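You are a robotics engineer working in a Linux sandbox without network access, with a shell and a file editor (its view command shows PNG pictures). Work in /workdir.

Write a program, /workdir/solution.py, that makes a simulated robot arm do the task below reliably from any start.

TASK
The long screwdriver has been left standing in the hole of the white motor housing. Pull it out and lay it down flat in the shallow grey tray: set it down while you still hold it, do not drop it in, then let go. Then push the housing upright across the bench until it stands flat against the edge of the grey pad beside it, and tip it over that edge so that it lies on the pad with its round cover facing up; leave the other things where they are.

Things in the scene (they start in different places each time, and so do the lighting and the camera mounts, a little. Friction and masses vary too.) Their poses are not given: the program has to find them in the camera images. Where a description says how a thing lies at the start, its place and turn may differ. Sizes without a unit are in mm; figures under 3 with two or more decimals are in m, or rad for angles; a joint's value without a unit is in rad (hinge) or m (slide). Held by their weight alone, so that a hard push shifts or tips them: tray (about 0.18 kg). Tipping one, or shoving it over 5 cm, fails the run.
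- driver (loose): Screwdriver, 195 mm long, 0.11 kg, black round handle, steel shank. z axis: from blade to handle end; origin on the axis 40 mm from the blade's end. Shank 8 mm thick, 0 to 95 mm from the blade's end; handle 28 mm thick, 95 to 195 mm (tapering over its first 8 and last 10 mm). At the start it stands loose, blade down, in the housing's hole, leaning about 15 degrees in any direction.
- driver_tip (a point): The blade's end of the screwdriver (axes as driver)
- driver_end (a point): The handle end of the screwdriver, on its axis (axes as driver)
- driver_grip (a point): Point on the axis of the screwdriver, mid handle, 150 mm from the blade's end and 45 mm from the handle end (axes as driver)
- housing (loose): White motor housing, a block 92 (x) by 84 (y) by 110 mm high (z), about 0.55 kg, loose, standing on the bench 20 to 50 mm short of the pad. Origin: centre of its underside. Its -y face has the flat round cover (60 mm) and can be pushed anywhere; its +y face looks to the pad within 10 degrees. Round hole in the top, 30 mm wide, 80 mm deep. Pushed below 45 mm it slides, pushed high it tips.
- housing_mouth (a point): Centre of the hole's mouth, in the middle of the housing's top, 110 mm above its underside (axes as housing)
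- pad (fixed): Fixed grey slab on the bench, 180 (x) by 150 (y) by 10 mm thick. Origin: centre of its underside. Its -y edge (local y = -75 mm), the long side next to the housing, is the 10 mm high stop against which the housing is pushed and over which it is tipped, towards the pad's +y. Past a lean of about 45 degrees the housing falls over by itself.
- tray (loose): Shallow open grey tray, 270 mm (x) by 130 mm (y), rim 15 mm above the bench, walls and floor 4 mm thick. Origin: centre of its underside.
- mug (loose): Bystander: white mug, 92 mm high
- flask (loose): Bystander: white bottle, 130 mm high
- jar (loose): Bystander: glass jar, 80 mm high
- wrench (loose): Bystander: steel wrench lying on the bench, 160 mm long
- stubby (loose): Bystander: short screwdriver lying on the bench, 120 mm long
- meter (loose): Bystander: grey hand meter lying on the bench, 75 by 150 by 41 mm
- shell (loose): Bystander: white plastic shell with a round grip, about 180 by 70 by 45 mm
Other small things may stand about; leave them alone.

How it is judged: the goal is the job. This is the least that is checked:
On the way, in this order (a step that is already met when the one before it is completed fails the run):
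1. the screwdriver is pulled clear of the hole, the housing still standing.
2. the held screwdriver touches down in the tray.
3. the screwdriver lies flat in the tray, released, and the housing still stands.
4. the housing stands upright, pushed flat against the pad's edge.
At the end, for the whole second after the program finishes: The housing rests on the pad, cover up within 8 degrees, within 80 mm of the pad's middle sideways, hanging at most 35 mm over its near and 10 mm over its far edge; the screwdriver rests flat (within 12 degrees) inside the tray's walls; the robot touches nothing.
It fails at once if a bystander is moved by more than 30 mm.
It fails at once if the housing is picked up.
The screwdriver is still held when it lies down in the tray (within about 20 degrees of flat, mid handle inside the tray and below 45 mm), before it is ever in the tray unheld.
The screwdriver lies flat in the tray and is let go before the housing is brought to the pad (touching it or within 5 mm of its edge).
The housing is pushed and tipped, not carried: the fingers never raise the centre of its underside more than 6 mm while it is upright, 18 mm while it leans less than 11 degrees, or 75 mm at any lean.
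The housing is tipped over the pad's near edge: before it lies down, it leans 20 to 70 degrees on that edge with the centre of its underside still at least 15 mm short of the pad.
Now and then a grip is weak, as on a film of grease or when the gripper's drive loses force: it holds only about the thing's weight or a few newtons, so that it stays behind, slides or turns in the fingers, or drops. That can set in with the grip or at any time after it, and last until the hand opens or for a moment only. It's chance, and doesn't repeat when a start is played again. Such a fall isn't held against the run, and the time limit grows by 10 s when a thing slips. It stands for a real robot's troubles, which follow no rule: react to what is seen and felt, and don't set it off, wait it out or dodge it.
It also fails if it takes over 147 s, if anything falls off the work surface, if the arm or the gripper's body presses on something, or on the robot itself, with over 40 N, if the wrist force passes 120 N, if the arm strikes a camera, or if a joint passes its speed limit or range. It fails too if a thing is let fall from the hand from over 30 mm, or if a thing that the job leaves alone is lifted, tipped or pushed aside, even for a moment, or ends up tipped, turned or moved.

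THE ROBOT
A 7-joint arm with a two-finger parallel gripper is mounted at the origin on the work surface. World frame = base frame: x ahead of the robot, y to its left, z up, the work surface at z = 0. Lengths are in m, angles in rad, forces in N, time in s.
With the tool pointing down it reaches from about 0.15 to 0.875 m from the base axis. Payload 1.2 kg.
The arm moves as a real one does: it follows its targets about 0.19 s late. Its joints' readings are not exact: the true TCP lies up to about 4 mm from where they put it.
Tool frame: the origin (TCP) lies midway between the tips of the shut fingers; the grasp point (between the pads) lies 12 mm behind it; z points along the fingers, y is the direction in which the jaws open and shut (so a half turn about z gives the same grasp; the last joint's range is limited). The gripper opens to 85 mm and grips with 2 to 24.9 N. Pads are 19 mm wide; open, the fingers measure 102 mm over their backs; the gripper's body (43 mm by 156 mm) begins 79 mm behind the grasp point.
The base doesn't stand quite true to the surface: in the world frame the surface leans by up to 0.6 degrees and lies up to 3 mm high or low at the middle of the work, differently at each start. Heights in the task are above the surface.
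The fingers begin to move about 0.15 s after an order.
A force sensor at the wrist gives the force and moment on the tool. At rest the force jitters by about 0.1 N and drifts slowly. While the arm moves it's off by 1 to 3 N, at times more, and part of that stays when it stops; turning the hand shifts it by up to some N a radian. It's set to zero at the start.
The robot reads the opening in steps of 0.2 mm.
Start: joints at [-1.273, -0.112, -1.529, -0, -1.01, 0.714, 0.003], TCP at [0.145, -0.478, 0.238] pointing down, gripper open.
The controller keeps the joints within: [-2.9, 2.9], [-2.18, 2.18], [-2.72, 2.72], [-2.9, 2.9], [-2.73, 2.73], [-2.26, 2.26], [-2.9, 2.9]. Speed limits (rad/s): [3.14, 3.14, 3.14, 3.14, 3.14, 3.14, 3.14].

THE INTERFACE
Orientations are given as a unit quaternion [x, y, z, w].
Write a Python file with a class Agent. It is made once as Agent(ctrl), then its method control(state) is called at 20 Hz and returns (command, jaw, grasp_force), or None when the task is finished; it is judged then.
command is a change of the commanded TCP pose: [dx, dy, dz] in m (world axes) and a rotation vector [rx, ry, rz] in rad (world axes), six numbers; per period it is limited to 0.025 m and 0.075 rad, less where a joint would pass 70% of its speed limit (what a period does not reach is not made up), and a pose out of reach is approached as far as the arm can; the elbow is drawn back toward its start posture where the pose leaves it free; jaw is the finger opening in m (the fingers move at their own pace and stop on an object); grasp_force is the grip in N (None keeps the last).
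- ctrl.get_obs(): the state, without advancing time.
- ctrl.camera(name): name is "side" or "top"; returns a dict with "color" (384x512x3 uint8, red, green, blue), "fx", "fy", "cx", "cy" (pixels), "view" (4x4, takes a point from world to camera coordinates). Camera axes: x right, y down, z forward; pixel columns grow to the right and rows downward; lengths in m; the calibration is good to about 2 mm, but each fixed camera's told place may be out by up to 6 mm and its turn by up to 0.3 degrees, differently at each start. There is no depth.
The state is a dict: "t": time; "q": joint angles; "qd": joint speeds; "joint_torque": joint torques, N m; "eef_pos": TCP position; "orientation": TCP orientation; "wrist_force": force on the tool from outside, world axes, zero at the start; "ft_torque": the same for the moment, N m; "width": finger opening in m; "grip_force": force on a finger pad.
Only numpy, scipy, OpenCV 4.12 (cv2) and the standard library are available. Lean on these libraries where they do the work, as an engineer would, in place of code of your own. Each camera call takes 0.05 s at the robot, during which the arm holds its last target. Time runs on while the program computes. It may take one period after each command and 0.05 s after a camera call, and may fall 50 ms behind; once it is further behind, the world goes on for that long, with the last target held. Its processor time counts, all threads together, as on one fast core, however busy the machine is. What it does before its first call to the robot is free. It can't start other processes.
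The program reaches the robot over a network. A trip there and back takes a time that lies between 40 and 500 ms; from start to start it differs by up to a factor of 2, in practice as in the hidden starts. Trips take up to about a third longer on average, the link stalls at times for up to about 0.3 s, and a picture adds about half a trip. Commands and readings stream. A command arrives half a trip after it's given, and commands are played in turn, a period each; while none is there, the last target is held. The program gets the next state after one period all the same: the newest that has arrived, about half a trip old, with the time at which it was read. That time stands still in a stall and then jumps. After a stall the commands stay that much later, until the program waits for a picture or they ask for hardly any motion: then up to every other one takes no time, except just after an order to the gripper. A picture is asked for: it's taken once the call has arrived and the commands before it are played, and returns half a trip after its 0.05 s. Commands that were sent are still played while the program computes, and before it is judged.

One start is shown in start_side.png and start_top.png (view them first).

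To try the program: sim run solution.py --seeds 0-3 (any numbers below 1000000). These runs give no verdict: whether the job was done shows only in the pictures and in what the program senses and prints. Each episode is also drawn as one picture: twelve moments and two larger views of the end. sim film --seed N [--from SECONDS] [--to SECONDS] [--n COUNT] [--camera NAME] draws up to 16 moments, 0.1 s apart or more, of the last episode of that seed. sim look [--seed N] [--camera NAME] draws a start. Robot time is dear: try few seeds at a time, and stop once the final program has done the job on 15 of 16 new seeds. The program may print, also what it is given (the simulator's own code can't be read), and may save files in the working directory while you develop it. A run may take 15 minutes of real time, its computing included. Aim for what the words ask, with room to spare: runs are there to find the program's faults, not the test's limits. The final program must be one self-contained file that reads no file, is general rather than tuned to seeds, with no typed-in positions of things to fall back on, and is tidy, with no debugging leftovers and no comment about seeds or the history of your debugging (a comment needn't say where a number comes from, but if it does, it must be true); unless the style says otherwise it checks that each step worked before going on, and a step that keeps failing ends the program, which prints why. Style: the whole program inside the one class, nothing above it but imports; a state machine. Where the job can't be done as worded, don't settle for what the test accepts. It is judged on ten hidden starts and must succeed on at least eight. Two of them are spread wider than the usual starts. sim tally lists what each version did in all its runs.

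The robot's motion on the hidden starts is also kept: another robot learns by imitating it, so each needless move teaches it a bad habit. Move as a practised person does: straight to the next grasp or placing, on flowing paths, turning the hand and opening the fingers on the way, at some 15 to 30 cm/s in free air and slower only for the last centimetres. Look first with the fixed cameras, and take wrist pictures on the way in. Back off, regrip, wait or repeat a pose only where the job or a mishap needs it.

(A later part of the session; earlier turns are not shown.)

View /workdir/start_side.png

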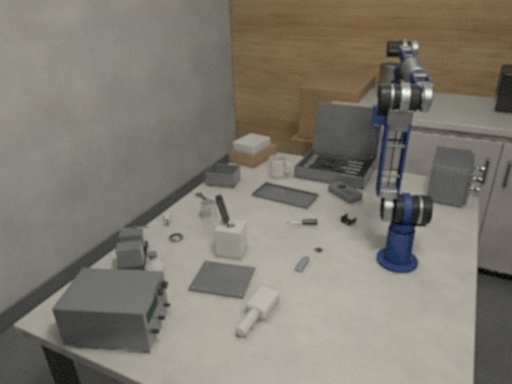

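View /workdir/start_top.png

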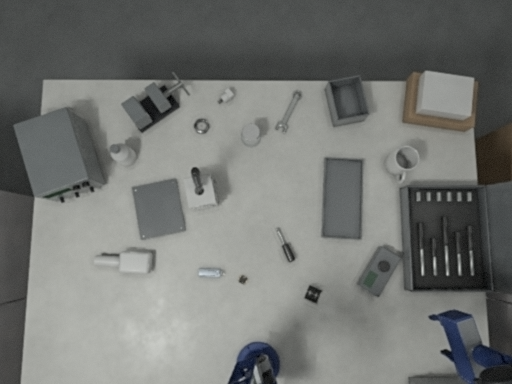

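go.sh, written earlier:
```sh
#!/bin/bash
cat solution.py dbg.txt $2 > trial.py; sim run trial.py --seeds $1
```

```bash
cd /workdir && cat -n solution.py | sed -n 1,430p
```

```bash
cd /workdir && cat -n solution.py | sed -n 430,900p; cat rep.py go.sh dbg.txt
```

```text
     1	import cv2
     2	import numpy as np
     3	from scipy.ndimage import convolve1d
     4	from scipy.spatial.transform import Rotation, Slerp
     5	
     6	
     7	class Agent:
     8	    """Lays the screwdriver in the tray, then pushes the housing to the pad and tips it onto it.
     9	
    10	    Each state is a generator that yields one command per period and returns the next state:
    11	        survey -> grasp_standing -> carry -> lay -> release -> push -> tip -> inspect <-> seat
    12	    A step that fails its check leads to `reassess`, which picks the next state from what it sees.
    13	
    14	    Things are located as the top camera sees them; adding `to_arm` gives the arm's coordinates.
    15	    A pose on the bench is (x, y, yaw). The screwdriver is (blade's end, axis toward the handle);
    16	    in the hand it is (distance from blade's end to pads, angle to the fingers, sideways offset).
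    17	    """
    18	
    19	    PERIOD = 0.05
    20	    UP = np.array([0.0, 0.0, 1.0])
    21	
    22	    PAD = np.array([0.180, 0.150, 0.010])
    23	    TRAY = np.array([0.270, 0.130, 0.015])
    24	    TRAY_WALL = 0.004
    25	    HOUSING = np.array([0.092, 0.084, 0.110])
    26	    HOLE_DEPTH = 0.080
    27	    HOLE_PLAY = 0.011            # hole radius less shank radius
    28	    LENGTH = 0.195
    29	    HANDLE_MIDDLE = 0.145        # from the blade's end
    30	    HANDLE_RADIUS = 0.014
    31	    FINGER_HALF_WIDTH = 0.0095
    32	    # Axis of each joint but the last, and the length from it to the next (at the end, to the palm).
    33	    LINKS = [((0, 0, 1), 0.207), ((0, 1, 0), 0.367), ((0, -1, 0), 0.229),
    34	             ((0, 0, 1), 0.229), ((0, -1, 0), 0.134), ((0, 1, 0), 0.2)]
    35	
    36	    GRIP_AT = 0.128              # from the blade's end
    37	    GRIP_DEPTH = 0.007           # screwdriver's axis behind the fingertips
    38	    GRIP_ANGLE = np.radians(60)  # between fingers and screwdriver
    39	    GRIP_FORCE = 24.9
    40	    BLADE_DIP = np.radians(8)    # the blade meets the tray just before the handle
    41	    PUSH_TILT = np.radians(15)
    42	    PUSH_SPREAD = 0.052          # two fingers apart keep the housing square
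    43	    PUSH_HEIGHT = 0.035
    44	    TIP_HEIGHT = 0.090
    45	    SEAT_HEIGHT = 0.050
    46	    CLEAR_HEIGHT = 0.150         # fingertips above the tallest bystander
    47	
    48	    FAST, BRISK, SLOW, CREEP = 0.28, 0.16, 0.06, 0.012
    49	    TURN_RATE = 1.1
    50	    MAX_TRIES = 5
    51	
    52	    def __init__(self, ctrl):
    53	        cv2.setNumThreads(1)
    54	        self.ctrl = ctrl
    55	        self.obs = None
    56	        self.recent = []
    57	        self.jaw = 0.085
    58	        self.shift = {"top": np.zeros(3), "side": np.zeros(3)}  # corrections of the cameras' places
    59	        self.to_arm = np.zeros(3)
    60	        self.first_views = {}
    61	        self.pos = self.rot = None                     # the commanded pose
    62	        self.tray = self.pad = self.housing = self.driver = None
    63	        self.held = None                               # the screwdriver in the hand
    64	        self.swing = 0.0                               # how far it hangs blade down, if it does
    65	        self.way_out = []                              # the legs that lift it clear
    66	        self.laid = False                              # it was set down in the tray while held
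    67	        self.face = None                               # where the fingers met the stopped housing
    68	        self.lying = self.overhang = None              # the housing once it is tipped
    69	        self.machine = self.run()
    70	
    71	    def control(self, state):
    72	        self.obs = state
    73	        self.recent = self.recent[-13:] + [state]
    74	        step = next(self.machine, None)
    75	        return None if step is None else (step, self.jaw, self.GRIP_FORCE)
    76	
    77	    def run(self):
    78	        self.sync()
    79	        state, tries = self.survey, {}
    80	        while state is not None:
    81	            name = state.__name__
    82	            tries[name] = tries.get(name, 0) + 1
    83	            if tries[name] > self.MAX_TRIES:
    84	                self.say(f"giving up: '{name}' was needed more than {self.MAX_TRIES} times")
    85	                return
    86	            self.say(name)
    87	            state = yield from state()
    88	
    89	    def say(self, text):
    90	        print(f"{self.obs['t']:6.2f} s  {text}")
    91	
    92	    def mishap(self, text):
    93	        self.say(text)
    94	        return self.reassess
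    95	
    96	    # ---------------------------------------------------------------- states
    97	
    98	    def survey(self):
    99	        """Finds the tray, the pad, the housing and the screwdriver in it."""
   100	        views = [self.look("top"), self.look("side")]
   101	        self.first_views = {view["name"]: view for view in views}
   102	        if self.find_scene(views):
   103	            return self.grasp_standing
   104	        self.say("tray, pad, housing and screwdriver were not all found")
   105	        yield from self.hold(0.1)
   106	        return self.survey
   107	
   108	    def grasp_standing(self):
   109	        """Takes the handle from the side, correcting the last centimetres by a look at the hand."""
   110	        tip, axis = self.driver
   111	        heading = np.cross(self.UP, tip)
   112	        across = self.unit(heading - axis * (heading @ axis))
   113	        fingers = across * np.sin(self.GRIP_ANGLE) - axis * np.cos(self.GRIP_ANGLE)
   114	        rot = self.frame(np.cross(across, axis), fingers)
   115	        grip = tip + axis * self.GRIP_AT + fingers * self.GRIP_DEPTH
   116	        near = grip + self.to_arm - fingers * 0.045
   117	        self.jaw = 0.07
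   118	        yield from self.move([(near - fingers * 0.06, rot, self.FAST), (near, rot, self.BRISK)])
   119	        yield from self.hold(0.25)
   120	        view = self.look("top")
   121	        self.sync()
   122	        offset = self.hand_offset(view)
   123	        if offset is None:
   124	            self.say("the hand is not seen; going by the cameras' calibration")
   125	        else:
   126	            self.to_arm[:2] = -offset[:2]
   127	        yield from self.move([(grip + self.to_arm, rot, 0.1)], blend=0.3)
   128	        if not (yield from self.close()):
   129	            yield from self.move([(near, rot, self.BRISK)])
   130	            return self.mishap("no firm grip on the handle")
   131	        self.held = np.array([self.GRIP_AT, self.GRIP_ANGLE, 0.0])
   132	        # At half the lean, blade and shank both move away from the hole's wall. The lift is long
   133	        # enough to free the blade even if the handle slides to its very end.
   134	        lift = self.unit(axis + self.UP) * (self.HOLE_DEPTH + self.LENGTH - self.GRIP_AT + 0.01)
   135	        self.way_out = [(self.pos + lift * 0.15, rot, 0.08), (self.pos + lift, rot, 0.22)]
   136	        return self.carry
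   137	
   138	    def grasp_fallen(self):
   139	        """Takes a screwdriver that has dropped, from above."""
   140	        grip, rot, self.held, self.jaw = self.plan_pickup()
   141	        fingers = rot.apply([0, 0, 1])
   142	        grip = grip + self.to_arm
   143	        above = grip - fingers * 0.07
   144	        above[2] = max(above[2], self.CLEAR_HEIGHT)
   145	        yield from self.move([(above + self.UP * 0.03, rot, self.FAST), (grip - fingers * 0.06, rot, self.BRISK),
   146	                              (grip - fingers * 0.010, rot, 0.1)])
   147	        if (yield from self.feel(fingers, 0.024, 3.0)):
   148	            yield from self.move([(self.obs["eef_pos"] - fingers * 0.002, rot, self.SLOW)], blend=0.2)
   149	        if not (yield from self.close()):
   150	            yield from self.move([(above, rot, self.BRISK)])
   151	            return self.mishap("no firm grip on the handle")
   152	        self.way_out = [(self.pos + self.UP * 0.02, rot, 0.08), (above + self.UP * 0.05, rot, 0.22)]
   153	        return self.carry
   154	
   155	    def carry(self):
   156	        """Lifts the screwdriver clear, turns it level on the way to the tray and checks how it sits."""
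   157	        pos, rot = self.laying_pose()
   158	        hover = np.r_[pos[:2], self.CLEAR_HEIGHT]
   159	        over = hover + 0.15 * (self.way_out[-1][0] - hover) * [1, 1, 0] + self.UP * 0.06
   160	        yield from self.move(self.way_out + [(over, rot, self.FAST), (hover, rot, self.BRISK)], self.lost)
   161	        yield from self.hold(0.25)
   162	        if not self.lost():
   163	            view = self.look("side")
   164	        if self.lost():
   165	            return self.mishap("the screwdriver slipped out of the fingers")
   166	        self.sync()
   167	        seen = self.find_in_hand(view)
   168	        self.swing = 0.0
   169	        if seen is not None:
   170	            turn = (self.held[1] - seen[1]) * np.sign(self.held[1])
   171	            self.say(f"in the fingers it slid {1000 * (seen[0] - self.held[0]):.0f} mm "
   172	                     f"and turned {np.degrees(turn):.0f} degrees")
   173	            if abs(turn) > np.radians(18):
   174	                self.swing, seen[1] = turn, self.held[1]
   175	            self.held = seen
   176	        return self.lay
   177	
   178	    def lay(self):
   179	        """Lowers the screwdriver until the tray bears it."""
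   180	        pos, rot = self.laying_pose()
   181	        path = self.swing_path(pos, rot) if self.swing else []
   182	        yield from self.move(path + [(pos + self.UP * 0.005, rot, self.SLOW if path else 0.2)], self.lost, blend=0.4)
   183	        touched = yield from self.feel(-self.UP, 0.030, 3.0)
   184	        if self.lost():
   185	            return self.mishap("the screwdriver slipped out of the fingers")
   186	        rest = self.obs["eef_pos"][2]
   187	        if not touched or rest > pos[2] + 0.015:
   188	            self.say("the tray's floor was not felt where expected")
   189	            self.way_out = [(self.pos + self.UP * 0.08, rot, self.BRISK)]
   190	            return self.carry
   191	        self.to_arm[2] += np.clip(0.6 * (rest - pos[2] + 0.004), -0.004, 0.004)
   192	        yield from self.move([(np.r_[self.pos[:2], rest + 0.001], rot, self.BRISK)], blend=0.1)
   193	        yield from self.hold(0.1)
   194	        self.laid = not self.lost()
   195	        return self.release
   196	
   197	    def release(self):
   198	        """Lets go, and checks that the screwdriver lies in the tray and the housing where it was."""
   199	        self.jaw = self.PUSH_SPREAD
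   200	        yield from self.hold(0.3)
   201	        view = self.look("side")
   202	        if self.laid and self.lies_under_hand(view) and self.housing_unmoved(view):
   203	            return self.push
   204	        return self.mishap("screwdriver or housing is not seen where it should be")
   205	
   206	    def push(self):
   207	        """Slides the housing with two fingertips, low down, until the pad's edge stops it."""
   208	        ahead, rot = self.pushing_frame()
   209	        gap = (self.pad - self.housing)[:2] @ ahead[:2] - (self.PAD[1] + self.HOUSING[1]) / 2
   210	        back = self.touching(self.housing, self.HOUSING[1], self.PUSH_HEIGHT)
   211	        start = back - ahead * 0.018
   212	        height = max(self.CLEAR_HEIGHT, self.pos[2])
   213	        self.jaw = self.PUSH_SPREAD
   214	        yield from self.move([
   215	            (np.r_[self.pos[:2], max(self.pos[2], 0.055)], self.rot, self.BRISK),
   216	            (np.r_[(0.75 * self.pos + 0.25 * start)[:2], height], None, self.FAST),
   217	            (np.r_[(start - ahead * 0.02)[:2], self.CLEAR_HEIGHT], rot, self.FAST),
   218	            (start + self.UP * 0.02, rot, 0.2),
   219	            (start, rot, self.SLOW),
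   220	            (back + ahead * (gap - 0.002), rot, 0.05)], blend=0.4)
   221	        touched = yield from self.feel(ahead, 0.020, 4.0)
   222	        self.face = np.array(self.obs["eef_pos"])
   223	        miss = (self.face - back) @ ahead - gap
   224	        if touched and (abs(miss) < 0.011 or gap < 0.005):
   225	            return self.tip
   226	        yield from self.move([(self.face - ahead * 0.02, rot, self.SLOW)])
   227	        return self.mishap(f"the pad's edge was not felt where expected ({1000 * miss:.0f} mm off)")
   228	
   229	    def tip(self):
   230	        """Pushes high up, on an arc about the pad's edge, until the housing falls over."""
   231	        ahead, rot = self.pushing_frame()
   232	        pivot = np.r_[self.face[:2], self.PAD[2] + self.to_arm[2]] + ahead * self.HOUSING[1]
   233	        lever = self.UP * (self.TIP_HEIGHT - self.PAD[2]) - ahead * self.HOUSING[1]
   234	        leans = Rotation.from_rotvec(np.radians(np.arange(0, 61, 5))[:, None] * np.cross(self.UP, ahead))
   235	        arc = pivot + leans.apply(lever)
   236	        yield from self.move([(self.face - ahead * 0.002, rot, self.BRISK), (self.face - ahead * 0.010, rot, self.SLOW),
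   237	                              (arc[0] - ahead * 0.010, rot, 0.14)]
   238	                             + [(point, rot, 0.08) for point in arc]
   239	                             + [(pivot - ahead * 0.05 + self.UP * 0.125, rot, self.BRISK)], blend=0.3)
   240	        return self.inspect
   241	
   242	    def inspect(self):
   243	        """Checks that the housing lies on the pad, cover up."""
   244	        yield from self.hold(0.15)
   245	        if self.find_lying([self.look("side")]) > 2.0:
   246	            return self.seat_or_finish()
   247	        return self.mishap("the housing is not seen lying on the pad")
   248	
   249	    def seat_or_finish(self):
   250	        if self.overhang > 0.015:
   251	            return self.seat
   252	        self.say(f"done: the housing lies on the pad, cover up, overhanging by {max(1000 * self.overhang, 0):.0f} mm")
   253	        return None
   254	
   255	    def seat(self):
   256	        """The housing slides back as it falls; this pushes its overhanging end onto the pad."""
   257	        ahead, rot = self.pushing_frame()
   258	        back = self.touching(self.lying, self.HOUSING[2], self.SEAT_HEIGHT)
   259	        start, end = back - ahead * 0.016, back + ahead * (self.overhang + 0.012)
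   260	        self.jaw = self.PUSH_SPREAD
   261	        yield from self.move([
   262	            (np.r_[start[:2], np.clip(self.pos[2] - 0.025, self.SEAT_HEIGHT, self.CLEAR_HEIGHT)], rot, self.BRISK),
   263	            (start, rot, self.BRISK),
   264	            (end, rot, self.SLOW),
   265	            (end - ahead * 0.02 + self.UP * 0.02, rot, 0.1)], blend=0.3)
   266	        return self.inspect
   267	
   268	    def reassess(self):
   269	        """Looks at how things stand: from where the hand is if that is high up, else with it out of the way."""
   270	        for toward, sure in ((None, 1.7), (self.tray, 1.5), (self.pad, 1.0)):
   271	            if toward is not None:
   272	                yield from self.withdraw(toward)
   273	            elif self.pos[2] < self.CLEAR_HEIGHT - 0.005:
   274	                continue
   275	            yield from self.hold(0.4)
   276	            views = [self.look("top"), self.look("side")]
   277	            self.sync()
   278	            if not self.find_housing(views):
   279	                if self.laid and self.find_lying(views) > 1.5:
   280	                    return self.seat_or_finish()
   281	                trouble = "the housing neither stands nor lies as it should"
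   282	                continue
   283	            mouth, bearing, score = self.find_standing(views, self.housing[None, :2])
   284	            if score > 2.3:
   285	                self.laid = False
   286	                self.fit_housing(views, mouth, bearing)
   287	                return self.grasp_standing
   288	            self.follow_tray(views[0])
   289	            if self.find_fallen(views) > sure:
   290	                self.laid = self.laid and self.in_tray(*self.driver)
   291	                return self.push if self.laid else self.grasp_fallen
   292	            trouble = "the screwdriver is nowhere to be seen"
   293	        self.say(f"giving up: {trouble}")
   294	        return None
   295	
   296	    # ---------------------------------------------------------------- planning
   297	
   298	    def in_hand(self, rows):
   299	        """Blade's end and axis in the tool frame, for rows of (reach, angle, offset)."""
   300	        reach, angle, offset = rows.T[..., None]
   301	        axes = np.sin(angle) * [1, 0, 0] - np.cos(angle) * [0, 0, 1]
   302	        return [0, 0, -self.GRIP_DEPTH] + offset * np.cross(axes, [0, 1, 0]) - reach * axes, axes
   303	
   304	    def pushing_frame(self):
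   305	        """The direction square to the pad's edge, and the hand's orientation for pushing that way."""
   306	        ahead = self.direction(self.pad[2] + np.pi / 2)
   307	        fingers = ahead * np.sin(self.PUSH_TILT) - self.UP * np.cos(self.PUSH_TILT)
   308	        return ahead, self.frame(np.cross(ahead, self.UP), fingers)
   309	
   310	    def touching(self, pose, depth, height):
   311	        """The hand's position with its fingertips on the back of a block at `pose`."""
   312	        ahead, _ = self.pushing_frame()
   313	        return np.r_[pose[:2], height] + self.to_arm - ahead * (depth / 2 + self.FINGER_HALF_WIDTH)
   314	
   315	    def tray_outward(self):
   316	        along = self.direction(self.tray[2])
   317	        return along * np.sign(along[:2] @ self.tray[:2])
   318	
   319	    def laying_pose(self):
   320	        """The hand's pose that puts the held screwdriver in the middle of the tray."""
   321	        tip, axis = self.in_hand(self.held)
   322	        outward = self.tray_outward()
   323	        pointing = outward * np.sign(self.held[1])
   324	        goal = self.UP * np.sin(self.BLADE_DIP) - pointing * np.cos(self.BLADE_DIP)
   325	        rot = Rotation.align_vectors([goal, np.cross(self.UP, outward)], [axis, [0, 1, 0]])[0]
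   326	        blade = np.r_[self.tray[:2], self.TRAY_WALL + 0.002] + pointing * self.LENGTH / 2
   327	        return blade + self.to_arm - rot.apply(tip), rot
   328	
   329	    def swing_path(self, pos, rot):
   330	        """For a screwdriver that hangs in the fingers: stand its low end in the tray and draw it flat."""
   331	        pointing = self.tray_outward() * np.sign(self.held[1])
   332	        if self.swing > 0:
   333	            radius, back, flat = self.held[0], -pointing, self.BLADE_DIP
   334	        else:
   335	            radius, back, flat = self.LENGTH - self.held[0], pointing, 0.0
   336	        slopes = np.linspace(abs(self.swing + self.BLADE_DIP), flat + 0.15, 10)
   337	        drag = np.linspace(0.02, 0.0, 10)
   338	        points = (pos + np.outer(radius * (np.cos(slopes) - np.cos(flat)) - drag, back)
   339	                  + np.outer(radius * (np.sin(slopes) - np.sin(flat)) - 0.15 * drag, self.UP))
   340	        return [(points[0] + self.UP * 0.015, rot, self.BRISK)] + [(point, rot, self.SLOW) for point in points]
   341	
   342	    def plan_pickup(self):
   343	        """The grasp on a fallen screwdriver that keeps the hand clearest of housing, tray and pad."""
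   344	        tip, axis = self.driver
   345	        angle = np.clip(np.arccos(axis[2]), np.radians(70), np.pi / 2)
   346	        down = self.unit(axis * axis[2] - self.UP)
   347	        options = []
   348	        rolls = np.radians(np.arange(-36, 37, 12))
   349	        for roll, reach, opening in self.grid(rolls, [self.GRIP_AT, 0.115, 0.165], [0.056, 0.042]):
   350	            across = Rotation.from_rotvec(axis * roll).apply(down)
   351	            fingers = across * np.sin(angle) - axis * np.cos(angle)
   352	            jaw_axis = np.cross(across, axis)
   353	            flip = 1 if jaw_axis @ np.cross(self.UP, tip) >= 0 else -1
   354	            rot = self.frame(jaw_axis * flip, fingers)
   355	            grip = tip + axis * reach + fingers * self.GRIP_DEPTH
   356	            spread = np.linspace(self.HANDLE_RADIUS, opening / 2 + 0.006, 6)
   357	            hand = np.vstack([self.grid([-0.0095, 0.0095], np.r_[spread, -spread], [0, -0.04]),
   358	                              self.grid([-0.022, 0.022], np.linspace(-0.078, 0.078, 9), [-0.088])])
   359	            points = grip + rot.apply(hand)
   360	            overlap = max((self.ground_height(points) - points[:, 2]).max(), 0)
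   361	            cost = overlap + 0.004 * abs(roll) + 0.04 * abs(reach - self.GRIP_AT) - 0.1 * opening
   362	            options.append((cost, grip, rot, np.array([reach, angle * flip, 0.0]), opening))
   363	        return min(options, key=lambda option: option[0])[1:]
   364	
   365	    def ground_height(self, points):
   366	        """The height of whatever known thing is under each point, with a margin around it."""
   367	        def within(pose, size, margin):
   368	            return (np.abs(self.local(pose, points)[:, :2]) < size[:2] / 2 + margin).all(1)
   369	
   370	        return np.select([within(self.housing, self.HOUSING, 0.006), within(self.pad, self.PAD, 0.003),
   371	                          within(self.tray, self.TRAY, -self.TRAY_WALL - 0.003), within(self.tray, self.TRAY, 0.003)],
   372	                         [self.HOUSING[2], self.PAD[2], self.TRAY_WALL, self.TRAY[2]])
   373	
   374	    def in_tray(self, tip, axis):
   375	        ends = self.local(self.tray, np.array([tip, tip + axis * self.LENGTH]))
   376	        return bool((np.abs(ends[:, :2]) < self.TRAY[:2] / 2).all() and abs(axis[2]) < 0.2 and ends[1, 2] < 0.035)
   377	
   378	    # ---------------------------------------------------------------- motion
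   379	
   380	    def sync(self):
   381	        """Takes the pose of the arm at rest as the commanded one."""
   382	        self.pos = np.array(self.obs["eef_pos"], float)
   383	        self.rot = Rotation.from_quat(self.obs["orientation"])
   384	
   385	    def step_to(self, pos, rot):
   386	        step = np.r_[pos - self.pos, (rot * self.rot.inv()).as_rotvec()]
   387	        self.pos, self.rot = pos, rot
   388	        return step
   389	
   390	    def hold(self, seconds):
   391	        for _ in range(round(seconds / self.PERIOD)):
   392	            yield np.zeros(6)
   393	
   394	    def move(self, legs, stop=None, blend=0.5):
   395	        """Flows through legs of (position, orientation or None, speed), unless `stop` says to."""
   396	        points, times, rots, rot_times = [self.pos], [0.0], [self.rot], [0.0]
   397	        for pos, rot, speed in legs:
   398	            times.append(times[-1] + max(np.linalg.norm(pos - points[-1]) / speed, 1e-3))
   399	            points.append(pos)
   400	            if rot is not None:
   401	                spent = times[-1] - rot_times[-1]
   402	                stretch = max(1.0, (rot * rots[-1].inv()).magnitude() / self.TURN_RATE / spent)
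   403	                times = [t + max(t - rot_times[-1], 0) * (stretch - 1) for t in times]
   404	                rots.append(rot)
   405	                rot_times.append(times[-1])
   406	        window = np.hanning(2 * round(blend / self.PERIOD / 2) + 3)[1:-1]
   407	        lead = len(window) // 2
   408	        clock = np.clip(np.arange(1 - lead, times[-1] / self.PERIOD + lead + 1) * self.PERIOD, 0, times[-1])
   409	        quats = Slerp(rot_times, Rotation.concatenate(rots))(clock).as_quat()
   410	        quats[1:] *= np.cumprod(np.sign((quats[1:] * quats[:-1]).sum(1)))[:, None]
   411	        track = np.column_stack([np.interp(clock, times, c) for c in np.transpose(points)] + [quats])
   412	        for pose in convolve1d(track, window / window.sum(), axis=0, mode="nearest"):
   413	            if stop and stop():
   414	                return
   415	            yield self.step_to(pose[:3], Rotation.from_quat(pose[3:]))
   416	
   417	    def withdraw(self, toward):
   418	        """Draws the hand up and back to between the base and the thing at `toward`."""
   419	        aside = self.unit(np.r_[toward[:2], 0]) * 0.34 + self.UP * 0.28
   420	        raised = np.r_[self.pos[:2], max(self.pos[2], 0.2)]
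   421	        yield from self.move([(raised, self.rot, self.FAST), (aside, self.rot, self.FAST)])
   422	
   423	    def feel(self, direction, reach, force):
   424	        """Creeps along `direction`; True once the hand is held up and `force` has built against it.
   425	
   426	        The sensor drifts, so the force is compared with that of half a second before. The readings
   427	        come late, so those from before the creep began count only if the force is much higher.
   428	        """
   429	        stride, start = self.CREEP * self.PERIOD, self.pos
   430	        for i in range(round(reach / stride) + 16):
```

```text
   430	        for i in range(round(reach / stride) + 16):
   431	            against = [-state["wrist_force"] @ direction for state in self.recent]
   432	            then, now = self.recent[-3], self.recent[-1]
   433	            stalled = (now["eef_pos"] - then["eef_pos"]) @ direction < 0.4 * self.CREEP * (now["t"] - then["t"])
   434	            arrived = (now["eef_pos"] - start) @ direction > -0.008
   435	            if np.mean(against[-2:]) - np.median(against[:7]) > (force if stalled and arrived else force + 5):
   436	                return True
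   437	            if self.lost():
   438	                break
   439	            yield self.step_to(self.pos + direction * stride * (i * stride < reach), self.rot)
   440	        return False
   441	
   442	    def close(self):
   443	        """Shuts the fingers; True once they press firmly on the handle, else they are opened again."""
   444	        opening = self.jaw
   445	        for _ in range(2):
   446	            self.jaw = 0.0
   447	            for _ in range(40):
   448	                yield np.zeros(6)
   449	                if self.lost() or self.obs["grip_force"] > 0.7 * self.GRIP_FORCE:
   450	                    break
   451	            on_handle = abs(self.obs["width"] - 2 * self.HANDLE_RADIUS) < 0.006
   452	            if on_handle and self.obs["grip_force"] > 0.7 * self.GRIP_FORCE:
   453	                return True
   454	            self.jaw = opening
   455	            yield from self.hold(1.0)
   456	            if not on_handle:
   457	                break
   458	        return False
   459	
   460	    def lost(self):
   461	        return self.jaw == 0 and self.obs["width"] < 0.005
   462	
   463	    # ---------------------------------------------------------------- geometry
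   464	
   465	    @staticmethod
   466	    def unit(v):
   467	        return v / (np.linalg.norm(v, axis=-1, keepdims=True) + 1e-12)
   468	
   469	    @staticmethod
   470	    def direction(yaw):
   471	        return np.stack([np.cos(yaw), np.sin(yaw), np.zeros_like(yaw)], -1)
   472	
   473	    @staticmethod
   474	    def frame(jaw_axis, fingers):
   475	        return Rotation.from_matrix(np.column_stack([np.cross(jaw_axis, fingers), jaw_axis, fingers]))
   476	
   477	    @staticmethod
   478	    def grid(*axes):
   479	        return np.stack(np.meshgrid(*axes, indexing="ij"), -1).reshape(-1, len(axes))
   480	
   481	    @staticmethod
   482	    def place(poses, points):
   483	        """Takes a thing's own points to the world, once for each pose."""
   484	        c, s = np.cos(poses[:, 2:3]), np.sin(poses[:, 2:3])
   485	        x, y, z = points.reshape(-1, 3).T
   486	        world = np.stack([poses[:, :1] + c * x - s * y, poses[:, 1:2] + s * x + c * y, 0 * c + z], -1)
   487	        return world.reshape(len(poses), *points.shape)
   488	
   489	    @staticmethod
   490	    def local(pose, points):
   491	        return Rotation.from_euler("z", -pose[2]).apply(points - np.r_[pose[:2], 0])
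   492	
   493	    def standing(self, mouths, bearings):
   494	        """The screwdriver in the hole at `mouths`, fallen against its rim toward `bearings`."""
   495	        out = self.direction(bearings)
   496	        floor = np.c_[mouths, np.full(len(mouths), self.HOUSING[2] - self.HOLE_DEPTH)]
   497	        return floor - out * self.HOLE_PLAY, self.unit(out * 2 * self.HOLE_PLAY + self.UP * self.HOLE_DEPTH)
   498	
   499	    # ---------------------------------------------------------------- pictures
   500	
   501	    def look(self, name):
   502	        view = dict(self.ctrl.camera(name), name=name)
   503	        self.obs = self.ctrl.get_obs()
   504	        rgb = view["color"].astype(np.float32)
   505	        grey = (rgb[..., 0] + rgb[..., 1] + rgb[..., 2]) / 3
   506	        view["shade"] = np.log(cv2.GaussianBlur(grey, (0, 0), 0.6) + 10)
   507	        view["blue"] = 1.5 * (rgb[..., 2] - grey) / (grey + 20)
   508	        return view
   509	
   510	    def changes(self, view):
   511	        """The view with what the first picture showed, and the blue arm, taken out of it."""
   512	        change = view["shade"] - self.first_views[view["name"]]["shade"]
   513	        return dict(view, shade=change * np.clip((0.25 - view["blue"]) / 0.12, 0, 1))
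   514	
   515	    def eye(self, view):
   516	        return self.shift[view["name"]] - view["view"][:3, :3].T @ view["view"][:3, 3]
   517	
   518	    def project(self, view, points):
   519	        local = (points - self.eye(view)) @ view["view"][:3, :3].T
   520	        return local[..., :2] / local[..., 2:] * [view["fx"], view["fy"]] + [view["cx"], view["cy"]]
   521	
   522	    @staticmethod
   523	    def sample(image, pixels):
   524	        where = pixels.astype(np.float32).reshape(len(pixels), -1, 2)
   525	        values = cv2.remap(image, where, None, cv2.INTER_LINEAR, borderMode=cv2.BORDER_REPLICATE)
   526	        return values.reshape(pixels.shape[:-1])
   527	
   528	    def shade(self, view, points):
   529	        return self.sample(view["shade"], self.project(view, points))
   530	
   531	    def climb(self, score, starts, steps, rounds=5):
   532	        """Refines the best of `starts` on a shrinking grid; `score` rates many rows at once."""
   533	        best = starts[score(starts).argmax()]
   534	        offsets = self.grid(*[[0, -1, 1]] * len(best)) * steps
   535	        for _ in range(rounds):
   536	            scores = score(best + offsets)
   537	            best = best + offsets[scores.argmax()]
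   538	            offsets = offsets * 0.7
   539	        return best, scores.max()
   540	
   541	    def box_edges(self, view, pose, size, base):
   542	        """The edges of a box that the camera sees, and which of them form its outline."""
   543	        centre = self.UP * (base + size[2] / 2)
   544	        eye = self.local(pose, self.eye(view)) - centre
   545	        edges, outline = [], []
   546	        for along, a, b in self.grid(range(3), [-1, 1], [-1, 1]):
   547	            i, j = (along + 1) % 3, (along + 2) % 3
   548	            faces = int(a * eye[i] > size[i] / 2) + int(b * eye[j] > size[j] / 2)
   549	            if faces:
   550	                edges.append(centre + np.roll([[-1, a, b], [1, a, b]], along, axis=1) * size / 2)
   551	                outline.append(faces == 1)
   552	        return np.array(edges), np.array(outline)
   553	
   554	    def edge_steps(self, view, poses, size, base=0.0):
   555	        """How much brighter it gets, going outward across a box's edges, at points along them."""
   556	        edges, outline = self.box_edges(view, poses.mean(0), size, base)
   557	        ends = self.project(view, self.place(poses, edges))
   558	        run = ends[:, :, 1] - ends[:, :, 0]
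   559	        normal = self.unit(run)[..., ::-1] * [1, -1]
   560	        normal *= np.sign(((ends.mean(2) - ends.mean((1, 2))[:, None]) * normal).sum(-1))[..., None]
   561	        points = ends[:, :, :1] + run[:, :, None] * np.linspace(0.08, 0.92, 12)[:, None]
   562	        outer, inner = (self.sample(view["shade"], points + s * normal[:, :, None]) for s in (1, -1))
   563	        return outer - inner, np.linalg.norm(run, axis=-1), outline
   564	
   565	    def slab_score(self, view, poses, size):
   566	        steps, lengths, outline = self.edge_steps(view, poses, size)
   567	        return np.average(np.tanh(steps / 0.4).mean(2)[:, outline], axis=1, weights=lengths[:, outline])
   568	
   569	    def block_score(self, view, poses, size, base=0.0):
   570	        """Rates a white block, whose edges may be either lighter or darker than what is behind."""
   571	        steps, lengths, _ = self.edge_steps(view, poses, size, base)
   572	        return (np.abs(np.tanh(steps / 0.08).mean(2)) * np.minimum(lengths / 30, 1)).sum(1)
   573	
   574	    def disc_score(self, view, poses, centre, radius, upright=False):
   575	        """Rates a dark disc on a light face, level or (if `upright`) facing the thing's own y."""
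   576	        ring = self.direction(np.arange(16) * np.pi / 8)[:, [0, 2, 1] if upright else [0, 1, 2]]
   577	        outer, inner = (self.shade(view, self.place(poses, centre + (radius + d) * ring)) for d in (0.004, -0.004))
   578	        return np.tanh((outer - inner) / 0.3).mean(1)
   579	
   580	    def hole_score(self, view, mouths):
   581	        return self.disc_score(view, np.c_[mouths, np.zeros(len(mouths))], self.UP * self.HOUSING[2], 0.015)
   582	
   583	    def housing_score(self, view, poses):
   584	        return self.hole_score(view, poses[:, :2]) + 0.4 * self.block_score(view, poses, self.HOUSING)
   585	
   586	    def handle_score(self, view, tips, axes, lopsided=0.0):
   587	        """Rates how well the handle's outline parts dark from light; `lopsided` marks down one-sided edges."""
   588	        ends = tips + axes * self.LENGTH
   589	        ray = self.unit(ends - self.eye(view))
   590	        side = self.unit(np.cross(axes, ray))
   591	        along = np.cross(ray, side)
   592	        facing = np.abs((axes * ray).sum(1))[:, None]
   593	        spine = ends[:, None] - axes[:, None] * np.linspace(0.012, 0.088, 7)[:, None]
   594	        pair = side[:, None] * np.array([[-0.005], [0.005]])
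   595	        flank = np.maximum(np.sqrt(1 - np.minimum(facing[:, 0], 1) ** 2), 0.35)
   596	        parts = [(spine + side[:, None] * self.HANDLE_RADIUS, side, flank),
   597	                 (spine - side[:, None] * self.HANDLE_RADIUS, -side, flank),
   598	                 ((ends - axes * 0.002 + along * 0.012 * facing)[:, None] + pair, along, 0.4),
   599	                 ((ends - axes * 0.096 - along * 0.012 * facing)[:, None] + pair, -along, 0.2)]
   600	        one, other, end, neck = (weight * np.tanh((self.shade(view, rim + out[:, None] * 0.004)
   601	                                                   - self.shade(view, rim - out[:, None] * 0.004)) / 0.4).mean(1)
   602	                                 for rim, out, weight in parts)
   603	        return one + other - lopsided * np.abs(one - other) + end + neck
   604	
   605	    def shank_score(self, view, tips, axes):
   606	        """Rates a thin line, light or dark, where the shank would be."""
   607	        line = tips[:, None] + axes[:, None] * np.linspace(0.01, 0.085, 10)[:, None]
   608	        side = self.unit(np.cross(axes, tips - self.eye(view)))[:, None] * 0.009
   609	        left, middle, right = (self.shade(view, line + k * side) for k in (-1, 0, 1))
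   610	        return np.abs(np.tanh((middle - (left + right) / 2) / 0.15).mean(1))
   611	
   612	    def driver_score(self, view, changes, tips, axes):
   613	        """Rates a screwdriver that shows both in the view and among its changes since the start."""
   614	        handle = (self.handle_score(view, tips, axes, 0.7) + self.handle_score(changes, tips, axes, 0.3)) / 2
   615	        return handle + 0.7 * self.shank_score(changes, tips, axes)
   616	
   617	    # ---------------------------------------------------------------- finding things
   618	
   619	    def slab_candidates(self, top, size):
   620	        """Poses of plain dark rectangles of `size` within the arm's reach, best first."""
   621	        cell, middle = 0.005, np.array([0.55, 0.0])
   622	        ticks = np.arange(-0.6, 0.6, cell)
   623	        bench = self.shade(top, self.grid(ticks + middle[0], ticks + middle[1], [size[2]]).reshape(len(ticks), -1, 3))
   624	        half, mid, hits = np.round(size[:2] / 2 / cell).astype(int), len(ticks) / 2, []
   625	        for yaw in range(-45, 45, 5):
   626	            turn = cv2.getRotationMatrix2D((mid, mid), -yaw, 1)
   627	            image = cv2.warpAffine(bench, turn, bench.shape, borderMode=cv2.BORDER_REPLICATE)
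   628	            gx, gy = (np.tanh((np.roll(image, -2, k) - np.roll(image, 2, k)) / 0.2) for k in (0, 1))
   629	            for quarter, (hx, hy) in ((0, half), (90, half[::-1])):
   630	                ex, ey = cv2.blur(gx, (2 * hy - 3, 1)), cv2.blur(gy, (1, 2 * hx - 3))
   631	                sides = np.array([np.roll(ex, -hx, 0), -np.roll(ex, hx, 0), np.roll(ey, -hy, 1), -np.roll(ey, hy, 1)])
   632	                score = sides.sum(0) + sides.min(0) - 2 * cv2.blur(np.abs(gx) + np.abs(gy), (2 * hy - 9, 2 * hx - 9))
   633	                for _ in range(3):
   634	                    _, value, _, at = cv2.minMaxLoc(score)
   635	                    cv2.circle(score, at, 30, -9, -1)
   636	                    col, row = cv2.invertAffineTransform(turn) @ [*at, 1]
   637	                    hits.append((value, *(middle + (np.array([row, col]) - mid) * cell), np.radians(yaw + quarter)))
   638	        poses = []
   639	        for _, *pose in sorted(hits, reverse=True):
   640	            if len(poses) < 3 and all(np.hypot(*(p - pose)[:2]) > 0.1 for p in poses):
   641	                fit, _ = self.climb(lambda p: self.slab_score(top, p, size), np.array([pose]), [0.003, 0.003, 0.025], 6)
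   642	                poses.append(fit)
   643	        return poses
   644	
   645	    def find_scene(self, views):
   646	        """The pad is the slab beside which a handle stands in a hole, in both views."""
   647	        top, side = views
   648	        self.tray = self.slab_candidates(top, self.TRAY)[0]
   649	        if self.slab_score(top, self.tray[None], self.TRAY)[0] < 0.3:
   650	            return False
   651	        nudges = self.grid(*[np.arange(-0.028, 0.029, 0.004)] * 2, [0])
   652	        beside = self.grid(np.arange(-0.09, 0.091, 0.006), np.arange(-0.21, -0.115, 0.006), [0])
   653	        for pad in self.slab_candidates(top, self.PAD):
   654	            if np.hypot(*(pad - self.tray)[:2]) < 0.13:
   655	                continue
   656	            seen, _ = self.climb(lambda p: self.slab_score(side, p, self.PAD), pad + nudges, [0.002, 0.002, 0.01])
   657	            self.shift["side"][:2] += (pad - seen)[:2]
   658	            mouths = self.place(pad[None], np.vstack([beside, -beside]))[0, :, :2]
   659	            mouth, bearing, score = self.find_standing(views, mouths)
   660	            if score > 2.0:
   661	                if (pad[:2] - mouth) @ self.direction(pad[2] + np.pi / 2)[:2] < 0:
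   662	                    pad[2] += np.pi
   663	                self.pad = pad
   664	                self.fit_housing(views, mouth, bearing)
   665	                return True
   666	            self.shift["side"][:] = 0
   667	        return False
   668	
   669	    def standing_score(self, view, rows):
   670	        return self.handle_score(view, *self.standing(rows[:, :2], rows[:, -1]))
   671	
   672	    def find_standing(self, views, mouths):
   673	        """The best fit of a screwdriver standing in a hole at one of `mouths`."""
   674	        def score(rows):
   675	            return sum(self.standing_score(v, rows) + self.hole_score(v, rows[:, :2]) for v in views)
   676	
   677	        mouths = mouths[np.argsort(-self.hole_score(views[0], mouths))[:150]]
   678	        rows = np.c_[np.repeat(mouths, 16, 0), np.tile(np.arange(16) * np.pi / 8, len(mouths))]
< truncated lines 250-291 >
...elf.slab_score(top, self.tray[None], self.TRAY)[0] + 0.1, 0.45):
   721	            self.tray = pose
   722	
   723	    def housing_unmoved(self, side):
   724	        nudges = self.grid(*[np.arange(-0.02, 0.021, 0.004)] * 2, [-0.1, 0, 0.1])
   725	        pose, value = self.climb(lambda p: self.housing_score(side, p), self.housing + nudges, [0.002, 0.002, 0.03], 4)
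   726	        return value > 1.0 and np.hypot(*(pose - self.housing)[:2]) < 0.008
   727	
   728	    def find_lying(self, views):
   729	        """Finds the housing lying on the pad with its cover up, and its overhang; returns the fit's score."""
   730	        size = self.HOUSING[[0, 2, 1]]
   731	        cover, mouth = self.UP * (self.PAD[2] + size[2]), np.array([0, size[1] / 2, self.PAD[2] + size[2] / 2])
   732	
   733	        def score(poses):
   734	            # The metal cover may shine lighter or darker than the block; its hub is always dark.
   735	            total = sum(np.abs(self.disc_score(v, poses, cover, 0.030)) + self.disc_score(v, poses, cover, 0.012)
   736	                        + 0.3 * self.block_score(v, poses, size, self.PAD[2]) for v in views)
   737	            return total / len(views) + self.disc_score(views[-1], poses, mouth, 0.015, upright=True)
   738	
   739	        on_pad = self.grid(np.arange(-0.09, 0.091, 0.005), np.arange(-0.075, 0.03, 0.005), [0])
   740	        poses = self.place(self.pad[None], on_pad)[0] + [0, 0, self.pad[2]]
   741	        self.lying, value = self.climb(score, poses, [0.002, 0.002, 0.04])
   742	        aside, along, _ = self.local(self.pad, np.r_[self.lying[:2], 0])
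   743	        self.overhang = (size[1] - self.PAD[1]) / 2 - along
   744	        return value if abs(aside) < 0.08 else 0.0
   745	
   746	    def find_in_hand(self, side):
   747	        """How the screwdriver sits in the fingers, if it is clearly not as it was gripped; else None."""
   748	        offset = self.hand_offset(side)
   749	        pos = self.pos + (-self.to_arm if offset is None else offset)
   750	        changes = self.changes(side)
   751	
   752	        def score(rows):
   753	            tips, axes = self.in_hand(rows)
   754	            return self.driver_score(side, changes, pos + self.rot.apply(tips), self.rot.apply(axes))
   755	
   756	        angles = self.held[1] + np.radians(np.arange(-100, 101, 5))
   757	        rows = self.grid(np.arange(0.10, 0.191, 0.01), angles, np.arange(-0.012, 0.013, 0.004))
   758	        seen, value = self.climb(score, rows, [0.004, 0.04, 0.002])
   759	        nudges = self.grid([-0.007, 0, 0.007], np.arange(-0.08, 0.081, 0.02), np.arange(-0.008, 0.009, 0.002))
   760	        as_gripped = score(self.held + nudges).max()
   761	        return seen if value > max(as_gripped + 0.15, 0.8) else None
   762	
   763	    def lies_under_hand(self, side):
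   764	        """Whether the screwdriver is seen flat in the tray, about where it was set down."""
   765	        pointing = self.tray_outward() * np.sign(self.held[1])
   766	        changes, across = self.changes(side), np.cross(self.UP, pointing)
   767	
   768	        def drivers(rows):
   769	            along, aside, yaw, slope = rows.T[..., None]
   770	            axes = self.unit(self.UP * slope + across * yaw - pointing)
   771	            middles = np.r_[self.tray[:2], self.TRAY_WALL + self.HANDLE_RADIUS] + pointing * along + across * aside
   772	            return middles - axes * self.HANDLE_MIDDLE, axes
   773	
   774	        rows = self.grid(np.arange(-0.065, -0.029, 0.007), np.arange(-0.032, 0.033, 0.008), [0], [0, 0.1])
   775	        tips, axes = drivers(rows)
   776	        if self.behind_housing(side, (tips + axes * self.HANDLE_MIDDLE)[:, None]).mean() > 0.4:
   777	            self.say("the housing hides the handle; going by the touch")
   778	            return True
   779	        best, value = self.climb(lambda r: self.driver_score(side, changes, *drivers(r)), rows,
   780	                                 [0.003, 0.004, 0.04, 0.03], 4)
   781	        return value > 0.7 and self.in_tray(*(v[0] for v in drivers(best[None])))
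   782	
   783	    def fallen(self, rows):
   784	        """Blade's ends and axes for rows of (x, y, z of the handle's middle, yaw, slope)."""
   785	        axes = self.direction(rows[:, 3]) * np.cos(rows[:, 4:]) + self.UP * np.sin(rows[:, 4:])
   786	        return rows[:, :3] - axes * self.HANDLE_MIDDLE, axes
   787	
   788	    def behind_housing(self, view, points):
   789	        corners = self.place(self.housing[None], self.grid([-0.5, 0.5], [-0.5, 0.5], [0, 1]) * self.HOUSING)[0]
   790	        outline = np.zeros_like(view["shade"])
   791	        cv2.fillConvexPoly(outline, cv2.convexHull(np.int32(self.project(view, corners).round())), 1)
   792	        further = (points - corners.mean(0))[..., :2] @ (corners.mean(0) - self.eye(view))[:2] > 0
   793	        return self.sample(outline, self.project(view, points)) * further
   794	
   795	    def arm_cover(self, view):
   796	        """A picture that is 1 wherever the arm may hide the bench."""
   797	        cover, joint, rot = np.zeros_like(view["shade"]), np.zeros(3), Rotation.identity()
   798	        for (axis, length), angle in zip(self.LINKS, self.obs["q"]):
   799	            rot = rot * Rotation.from_rotvec(np.multiply(axis, angle))
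   800	            for _ in range(8):
   801	                joint = joint + rot.apply(self.UP * length / 8)
   802	                radius = 0.085 * view["fx"] / np.linalg.norm(joint - self.eye(view))
   803	                cv2.circle(cover, np.int32(self.project(view, joint)).tolist(), int(radius), 1, -1)
   804	        return cover
   805	
   806	    def find_fallen(self, views):
   807	        """Finds the screwdriver among what has turned dark since the start; returns its score from above."""
   808	        (top, side), changes = views, [self.changes(v) for v in views]
   809	        clear = 1 - self.arm_cover(top)
   810	        stations = np.array([0, 0.05, 0.105, self.HANDLE_MIDDLE, 0.185])
   811	        radii = np.where(stations > 0.1, self.HANDLE_RADIUS, 0.003)
   812	
   813	        def from_above(tips, axes):
   814	            in_view = self.sample(clear, self.project(top, tips + axes * self.HANDLE_MIDDLE)[:, None])[:, 0]
   815	            return in_view * self.driver_score(top, changes[0], tips, axes)
   816	
   817	        def score(rows):
   818	            tips, axes = self.fallen(rows)
   819	            spine = tips[:, None] + axes[:, None] * stations[:, None]
   820	            room = spine[..., 2] - radii - self.ground_height(spine.reshape(-1, 3)).reshape(len(rows), -1)
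   821	            afloat, sunk = room.min(1) - 0.008, -np.minimum(room[:, 3], tips[:, 2]) - 0.003
   822	            steep = np.abs(rows[:, 4])
   823	            unlikely = np.clip(50 * afloat, 0, 0.8) + np.maximum(50 * sunk, 0) + np.minimum(2 * steep, 0.5)
   824	            seen = 1 - self.behind_housing(side, spine[:, 2:]).mean(1)
   825	            from_side = self.driver_score(side, changes[1], tips, axes)
   826	            return (2.3 - seen) * from_above(tips, axes) + seen * from_side - unlikely
   827	
   828	        xs, ys = np.arange(0.2, 0.9, 0.004), np.arange(-0.6, 0.6, 0.004)
   829	        places = self.grid(xs, ys, [self.HANDLE_RADIUS]).reshape(len(xs), len(ys), 3)
   830	        image = self.shade(changes[0], places)
   831	        dark = cv2.GaussianBlur(image, (0, 0), 8) - cv2.GaussianBlur(image, (0, 0), 2)
   832	        dark *= self.sample(clear, self.project(top, places)) * (np.hypot(places[..., 0], places[..., 1]) < 0.86)
   833	        slide, height, yaw, slope = self.grid([-0.025, 0, 0.025], [0.015, 0.028, 0.05, 0.085, 0.124],
   834	                                              np.arange(24) * np.pi / 12, [-0.3, 0.0, 0.4, 0.8]).T
   835	        eye, fits = self.eye(top), []
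   836	        for _ in range(10):
   837	            at = cv2.minMaxLoc(dark)[3]
   838	            cv2.circle(dark, at, 9, 0, -1)
   839	            ray = places[at[1], at[0]] - eye
   840	            middles = eye + ray * ((height - eye[2]) / ray[2])[:, None] + self.direction(yaw) * slide[:, None]
   841	            fits.append(self.climb(score, np.c_[middles, yaw, slope], [0.005, 0.005, 0.005, 0.08, 0.1], 3))
   842	        starts = [row for best, _ in sorted(fits, key=lambda fit: -fit[1])[:4]
   843	                  for row in (best, np.r_[best[:3], best[3] + np.pi, -best[4]])]
   844	        fits = [self.climb(score, start[None], [0.003, 0.003, 0.003, 0.04, 0.06]) for start in starts]
   845	        tips, axes = self.fallen(max(fits, key=lambda fit: fit[1])[0][None])
   846	        self.driver = tips[0], axes[0]
   847	        return from_above(tips, axes)[0]
   848	
   849	    def hand_offset(self, view):
   850	        """How far the blue gripper is seen from where the joints put it; None if it isn't seen."""
   851	        zoom, slack, half = 3, 8, self.obs["width"] / 2
   852	        body = self.grid([-0.020, 0.020], [-0.076, 0.076], [-0.173, -0.100])
   853	        parts = [(self.grid([-0.0095, 0.0095], s * (half + out + np.array([-0.002, 0.002])), span), 0.85)
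   854	                 for s in (-1, 1) for out, span in ((0.005, [-0.033, 0]), (0.009, [-0.100, -0.033]))] + [(body, 1.0)]
   855	        if self.rot.inv().apply(self.eye(view) - self.pos)[2] < body[0, 2]:
   856	            parts.append((body[::2], 0.0))  # the body's back is grey
   857	        pixels = [self.project(view, self.pos + self.rot.apply(corners)) for corners, _ in parts]
   858	        low = np.vstack(pixels).min(0) - 3
   859	        size = ((np.vstack(pixels).max(0) + 3 - low) * zoom).astype(int)
   860	        model = np.zeros(size[::-1], np.float32)
   861	        for corners, (_, value) in zip(pixels, parts):
   862	            cv2.fillConvexPoly(model, cv2.convexHull(np.int32((corners - low) * zoom * 16)), value, shift=4)
   863	        model = cv2.GaussianBlur(model, (0, 0), 0.9 * zoom)
   864	        mask = cv2.dilate(np.float32(model > 0.3), np.ones((6 * zoom, 6 * zoom), np.uint8))
   865	        cols, rows = (np.arange(n + 2 * slack * zoom) / zoom - slack + first for n, first in zip(size, low))
   866	        seen = self.sample(np.clip(view["blue"], 0, 0.3), np.stack(np.meshgrid(cols, rows), -1))
   867	        match = np.nan_to_num(cv2.matchTemplate(seen, model, cv2.TM_CCOEFF_NORMED, mask=mask), posinf=0)
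   868	        _, value, _, at = cv2.minMaxLoc(match)
   869	        if value < 0.7:
   870	            return None
   871	        ray = self.pos + self.rot.apply(body.mean(0)) - self.eye(view)
   872	        axes = view["view"][:3, :3]
   873	        offset = (np.array(at) / zoom - slack) / [view["fx"], view["fy"]] * (ray @ axes[2]) @ axes[:2]
   874	        return offset - ray * offset[2] / ray[2] if view["name"] == "top" else offset
from show import *; from solution import Agent,Rotation
np.set_printoptions(precision=3,suppress=True,linewidth=200)
class C:
    def camera(s,n): return s.v
    def get_obs(s): return s.o
def replay(f):
    d=pickle.load(open(f,'rb')); c=C(); a=Agent(c)
    def look(k,restore=True):
        p=d['pics'][k]; c.v,c.o=p[2],p[3]; v=a.look(p[1]); a.sync()
        if restore and len(p[4])>1:
            for n in ('held','to_arm'):
                if p[4][n] is not None: setattr(a,n,p[4][n].copy())
        return v
    V=[look(0),look(1)]; a.first_views={v['name']:v for v in V}; a.find_scene(V)
    return d,a,look
def draw(a,v,ctr,lines,W=97,Z=5,img=None):
    c=a.project(v,np.array(ctr)); img=v['color'] if img is None else np.clip(img*150+170,0,255).astype(np.uint8)[...,None].repeat(3,2)
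    im=cv2.resize(cv2.getRectSubPix(img,(W,W),tuple(c)),None,fx=Z,fy=Z,interpolation=cv2.INTER_CUBIC)
    T=lambda x:tuple(np.round((a.project(v,np.array(x))-c+W/2)*Z-.5).astype(int))
    for l in lines:
        if np.ndim(l)==1: cv2.circle(im,T(l),2,(255,0,0),-1)
        else: cv2.line(im,T(l[0]),T(l[1]),(0,255,0),1)
    return im
def drv(t,ax): return [t,t+.095*ax,t+.195*ax]
#!/bin/bash
cat solution.py dbg.txt $2 > trial.py; sim run trial.py --seeds $1


_Base = Agent
class Agent(_Base):
    def __init__(s, c):
        super().__init__(c); s._log=[]; s._pics=[]; s._ev=[]
    def look(s, name):
        import copy
        v=super().look(name)
        s._pics.append((len(s._log),name,{k:v[k] for k in ('color','fx','fy','cx','cy','view')},s.obs,copy.deepcopy({k:getattr(s,k,None) for k in ('held','shift','to_arm','housing','pad','tray','pos')})))
        return v
    def say(s,t):
        s._ev.append((len(s._log),t))
        if ' ' in t: super().say(t)
    def _spy(s,fn,names,*a):
        import sys
        def tr(fr,ev,arg):
            if ev=='return' and fr.f_code is fn.__code__:
                print('   ',fn.__name__,{k:np.round(fr.f_locals[k],3).tolist() for k in names if fr.f_locals.get(k) is not None})
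        sys.setprofile(tr)
        try: return fn(s,*a)
        finally: sys.setprofile(None)
    def hand_offset(s,*a): return s._spy(_Base.hand_offset,['value','offset'],*a)
    def find_in_hand(s,*a):
        s.hand_offset=lambda v:_Base.hand_offset(s,v)
        r=s._spy(_Base.find_in_hand,['value','as_gripped','seen','offset'],*a); del s.hand_offset; return r
    def lies_under_hand(s,*a): return s._spy(_Base.lies_under_hand,['value','best'],*a)
    def housing_unmoved(s,*a): return s._spy(_Base.housing_unmoved,['value'],*a)
    def find_housing(s,*a): return s._spy(_Base.find_housing,['value','pose'],*a)
    def find_fallen(s,*a):
        r=s._spy(_Base.find_fallen,['tips','axes'],*a); print('    fallen %.2f'%r); return r
    def find_standing(s,*a): return s._spy(_Base.find_standing,['value'],*a)
    def find_lying(s,*a):
        r=s._spy(_Base.find_lying,['aside','value'],*a); print('    lying',r,'overhang %.0f'%(s.overhang*1e3)); return r
    def release(s):
        print('    rest %.1f rel %.1f'%(s.pos[2]*1e3,(s.pos[2]-s.laying_pose()[0][2])*1e3),'grip',round(max(r['grip_force'] for r in s.recent),1))
        return (yield from super().release())
    def tip(s):
        ah=s.direction(s.pad[2]+np.pi/2); print('    push miss %.1f'%(1e3*((s.face-s.to_arm-np.r_[s.pad[:2],0])@ah+.075+.084+.0095)))
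        return (yield from super().tip())
    def control(s, st):
        import pickle,os,time,traceback
        try: o=super().control(st)
        except Exception: print(traceback.format_exc()); o=None
        if o is not None and hasattr(s,'fault'): o=s.fault(o)
        s._log.append((st,s.pos.copy(),s.rot.as_quat(),s.jaw))
        if o is None:
            n='logs/r%d_%d.pkl'%(time.time()%100000,os.getpid())
            pickle.dump(dict(log=s._log,pics=s._pics,ev=s._ev,**{k:getattr(s,k,None) for k in('pad','tray','housing','driver','to_arm','held')}),open(n,'wb'))
            q=np.abs([l[0]['q'] for l in s._log]).max(0)
            print(n,'to_arm',np.round(s.to_arm*1e3,1),'qmax',q.round(1))
        return o
```

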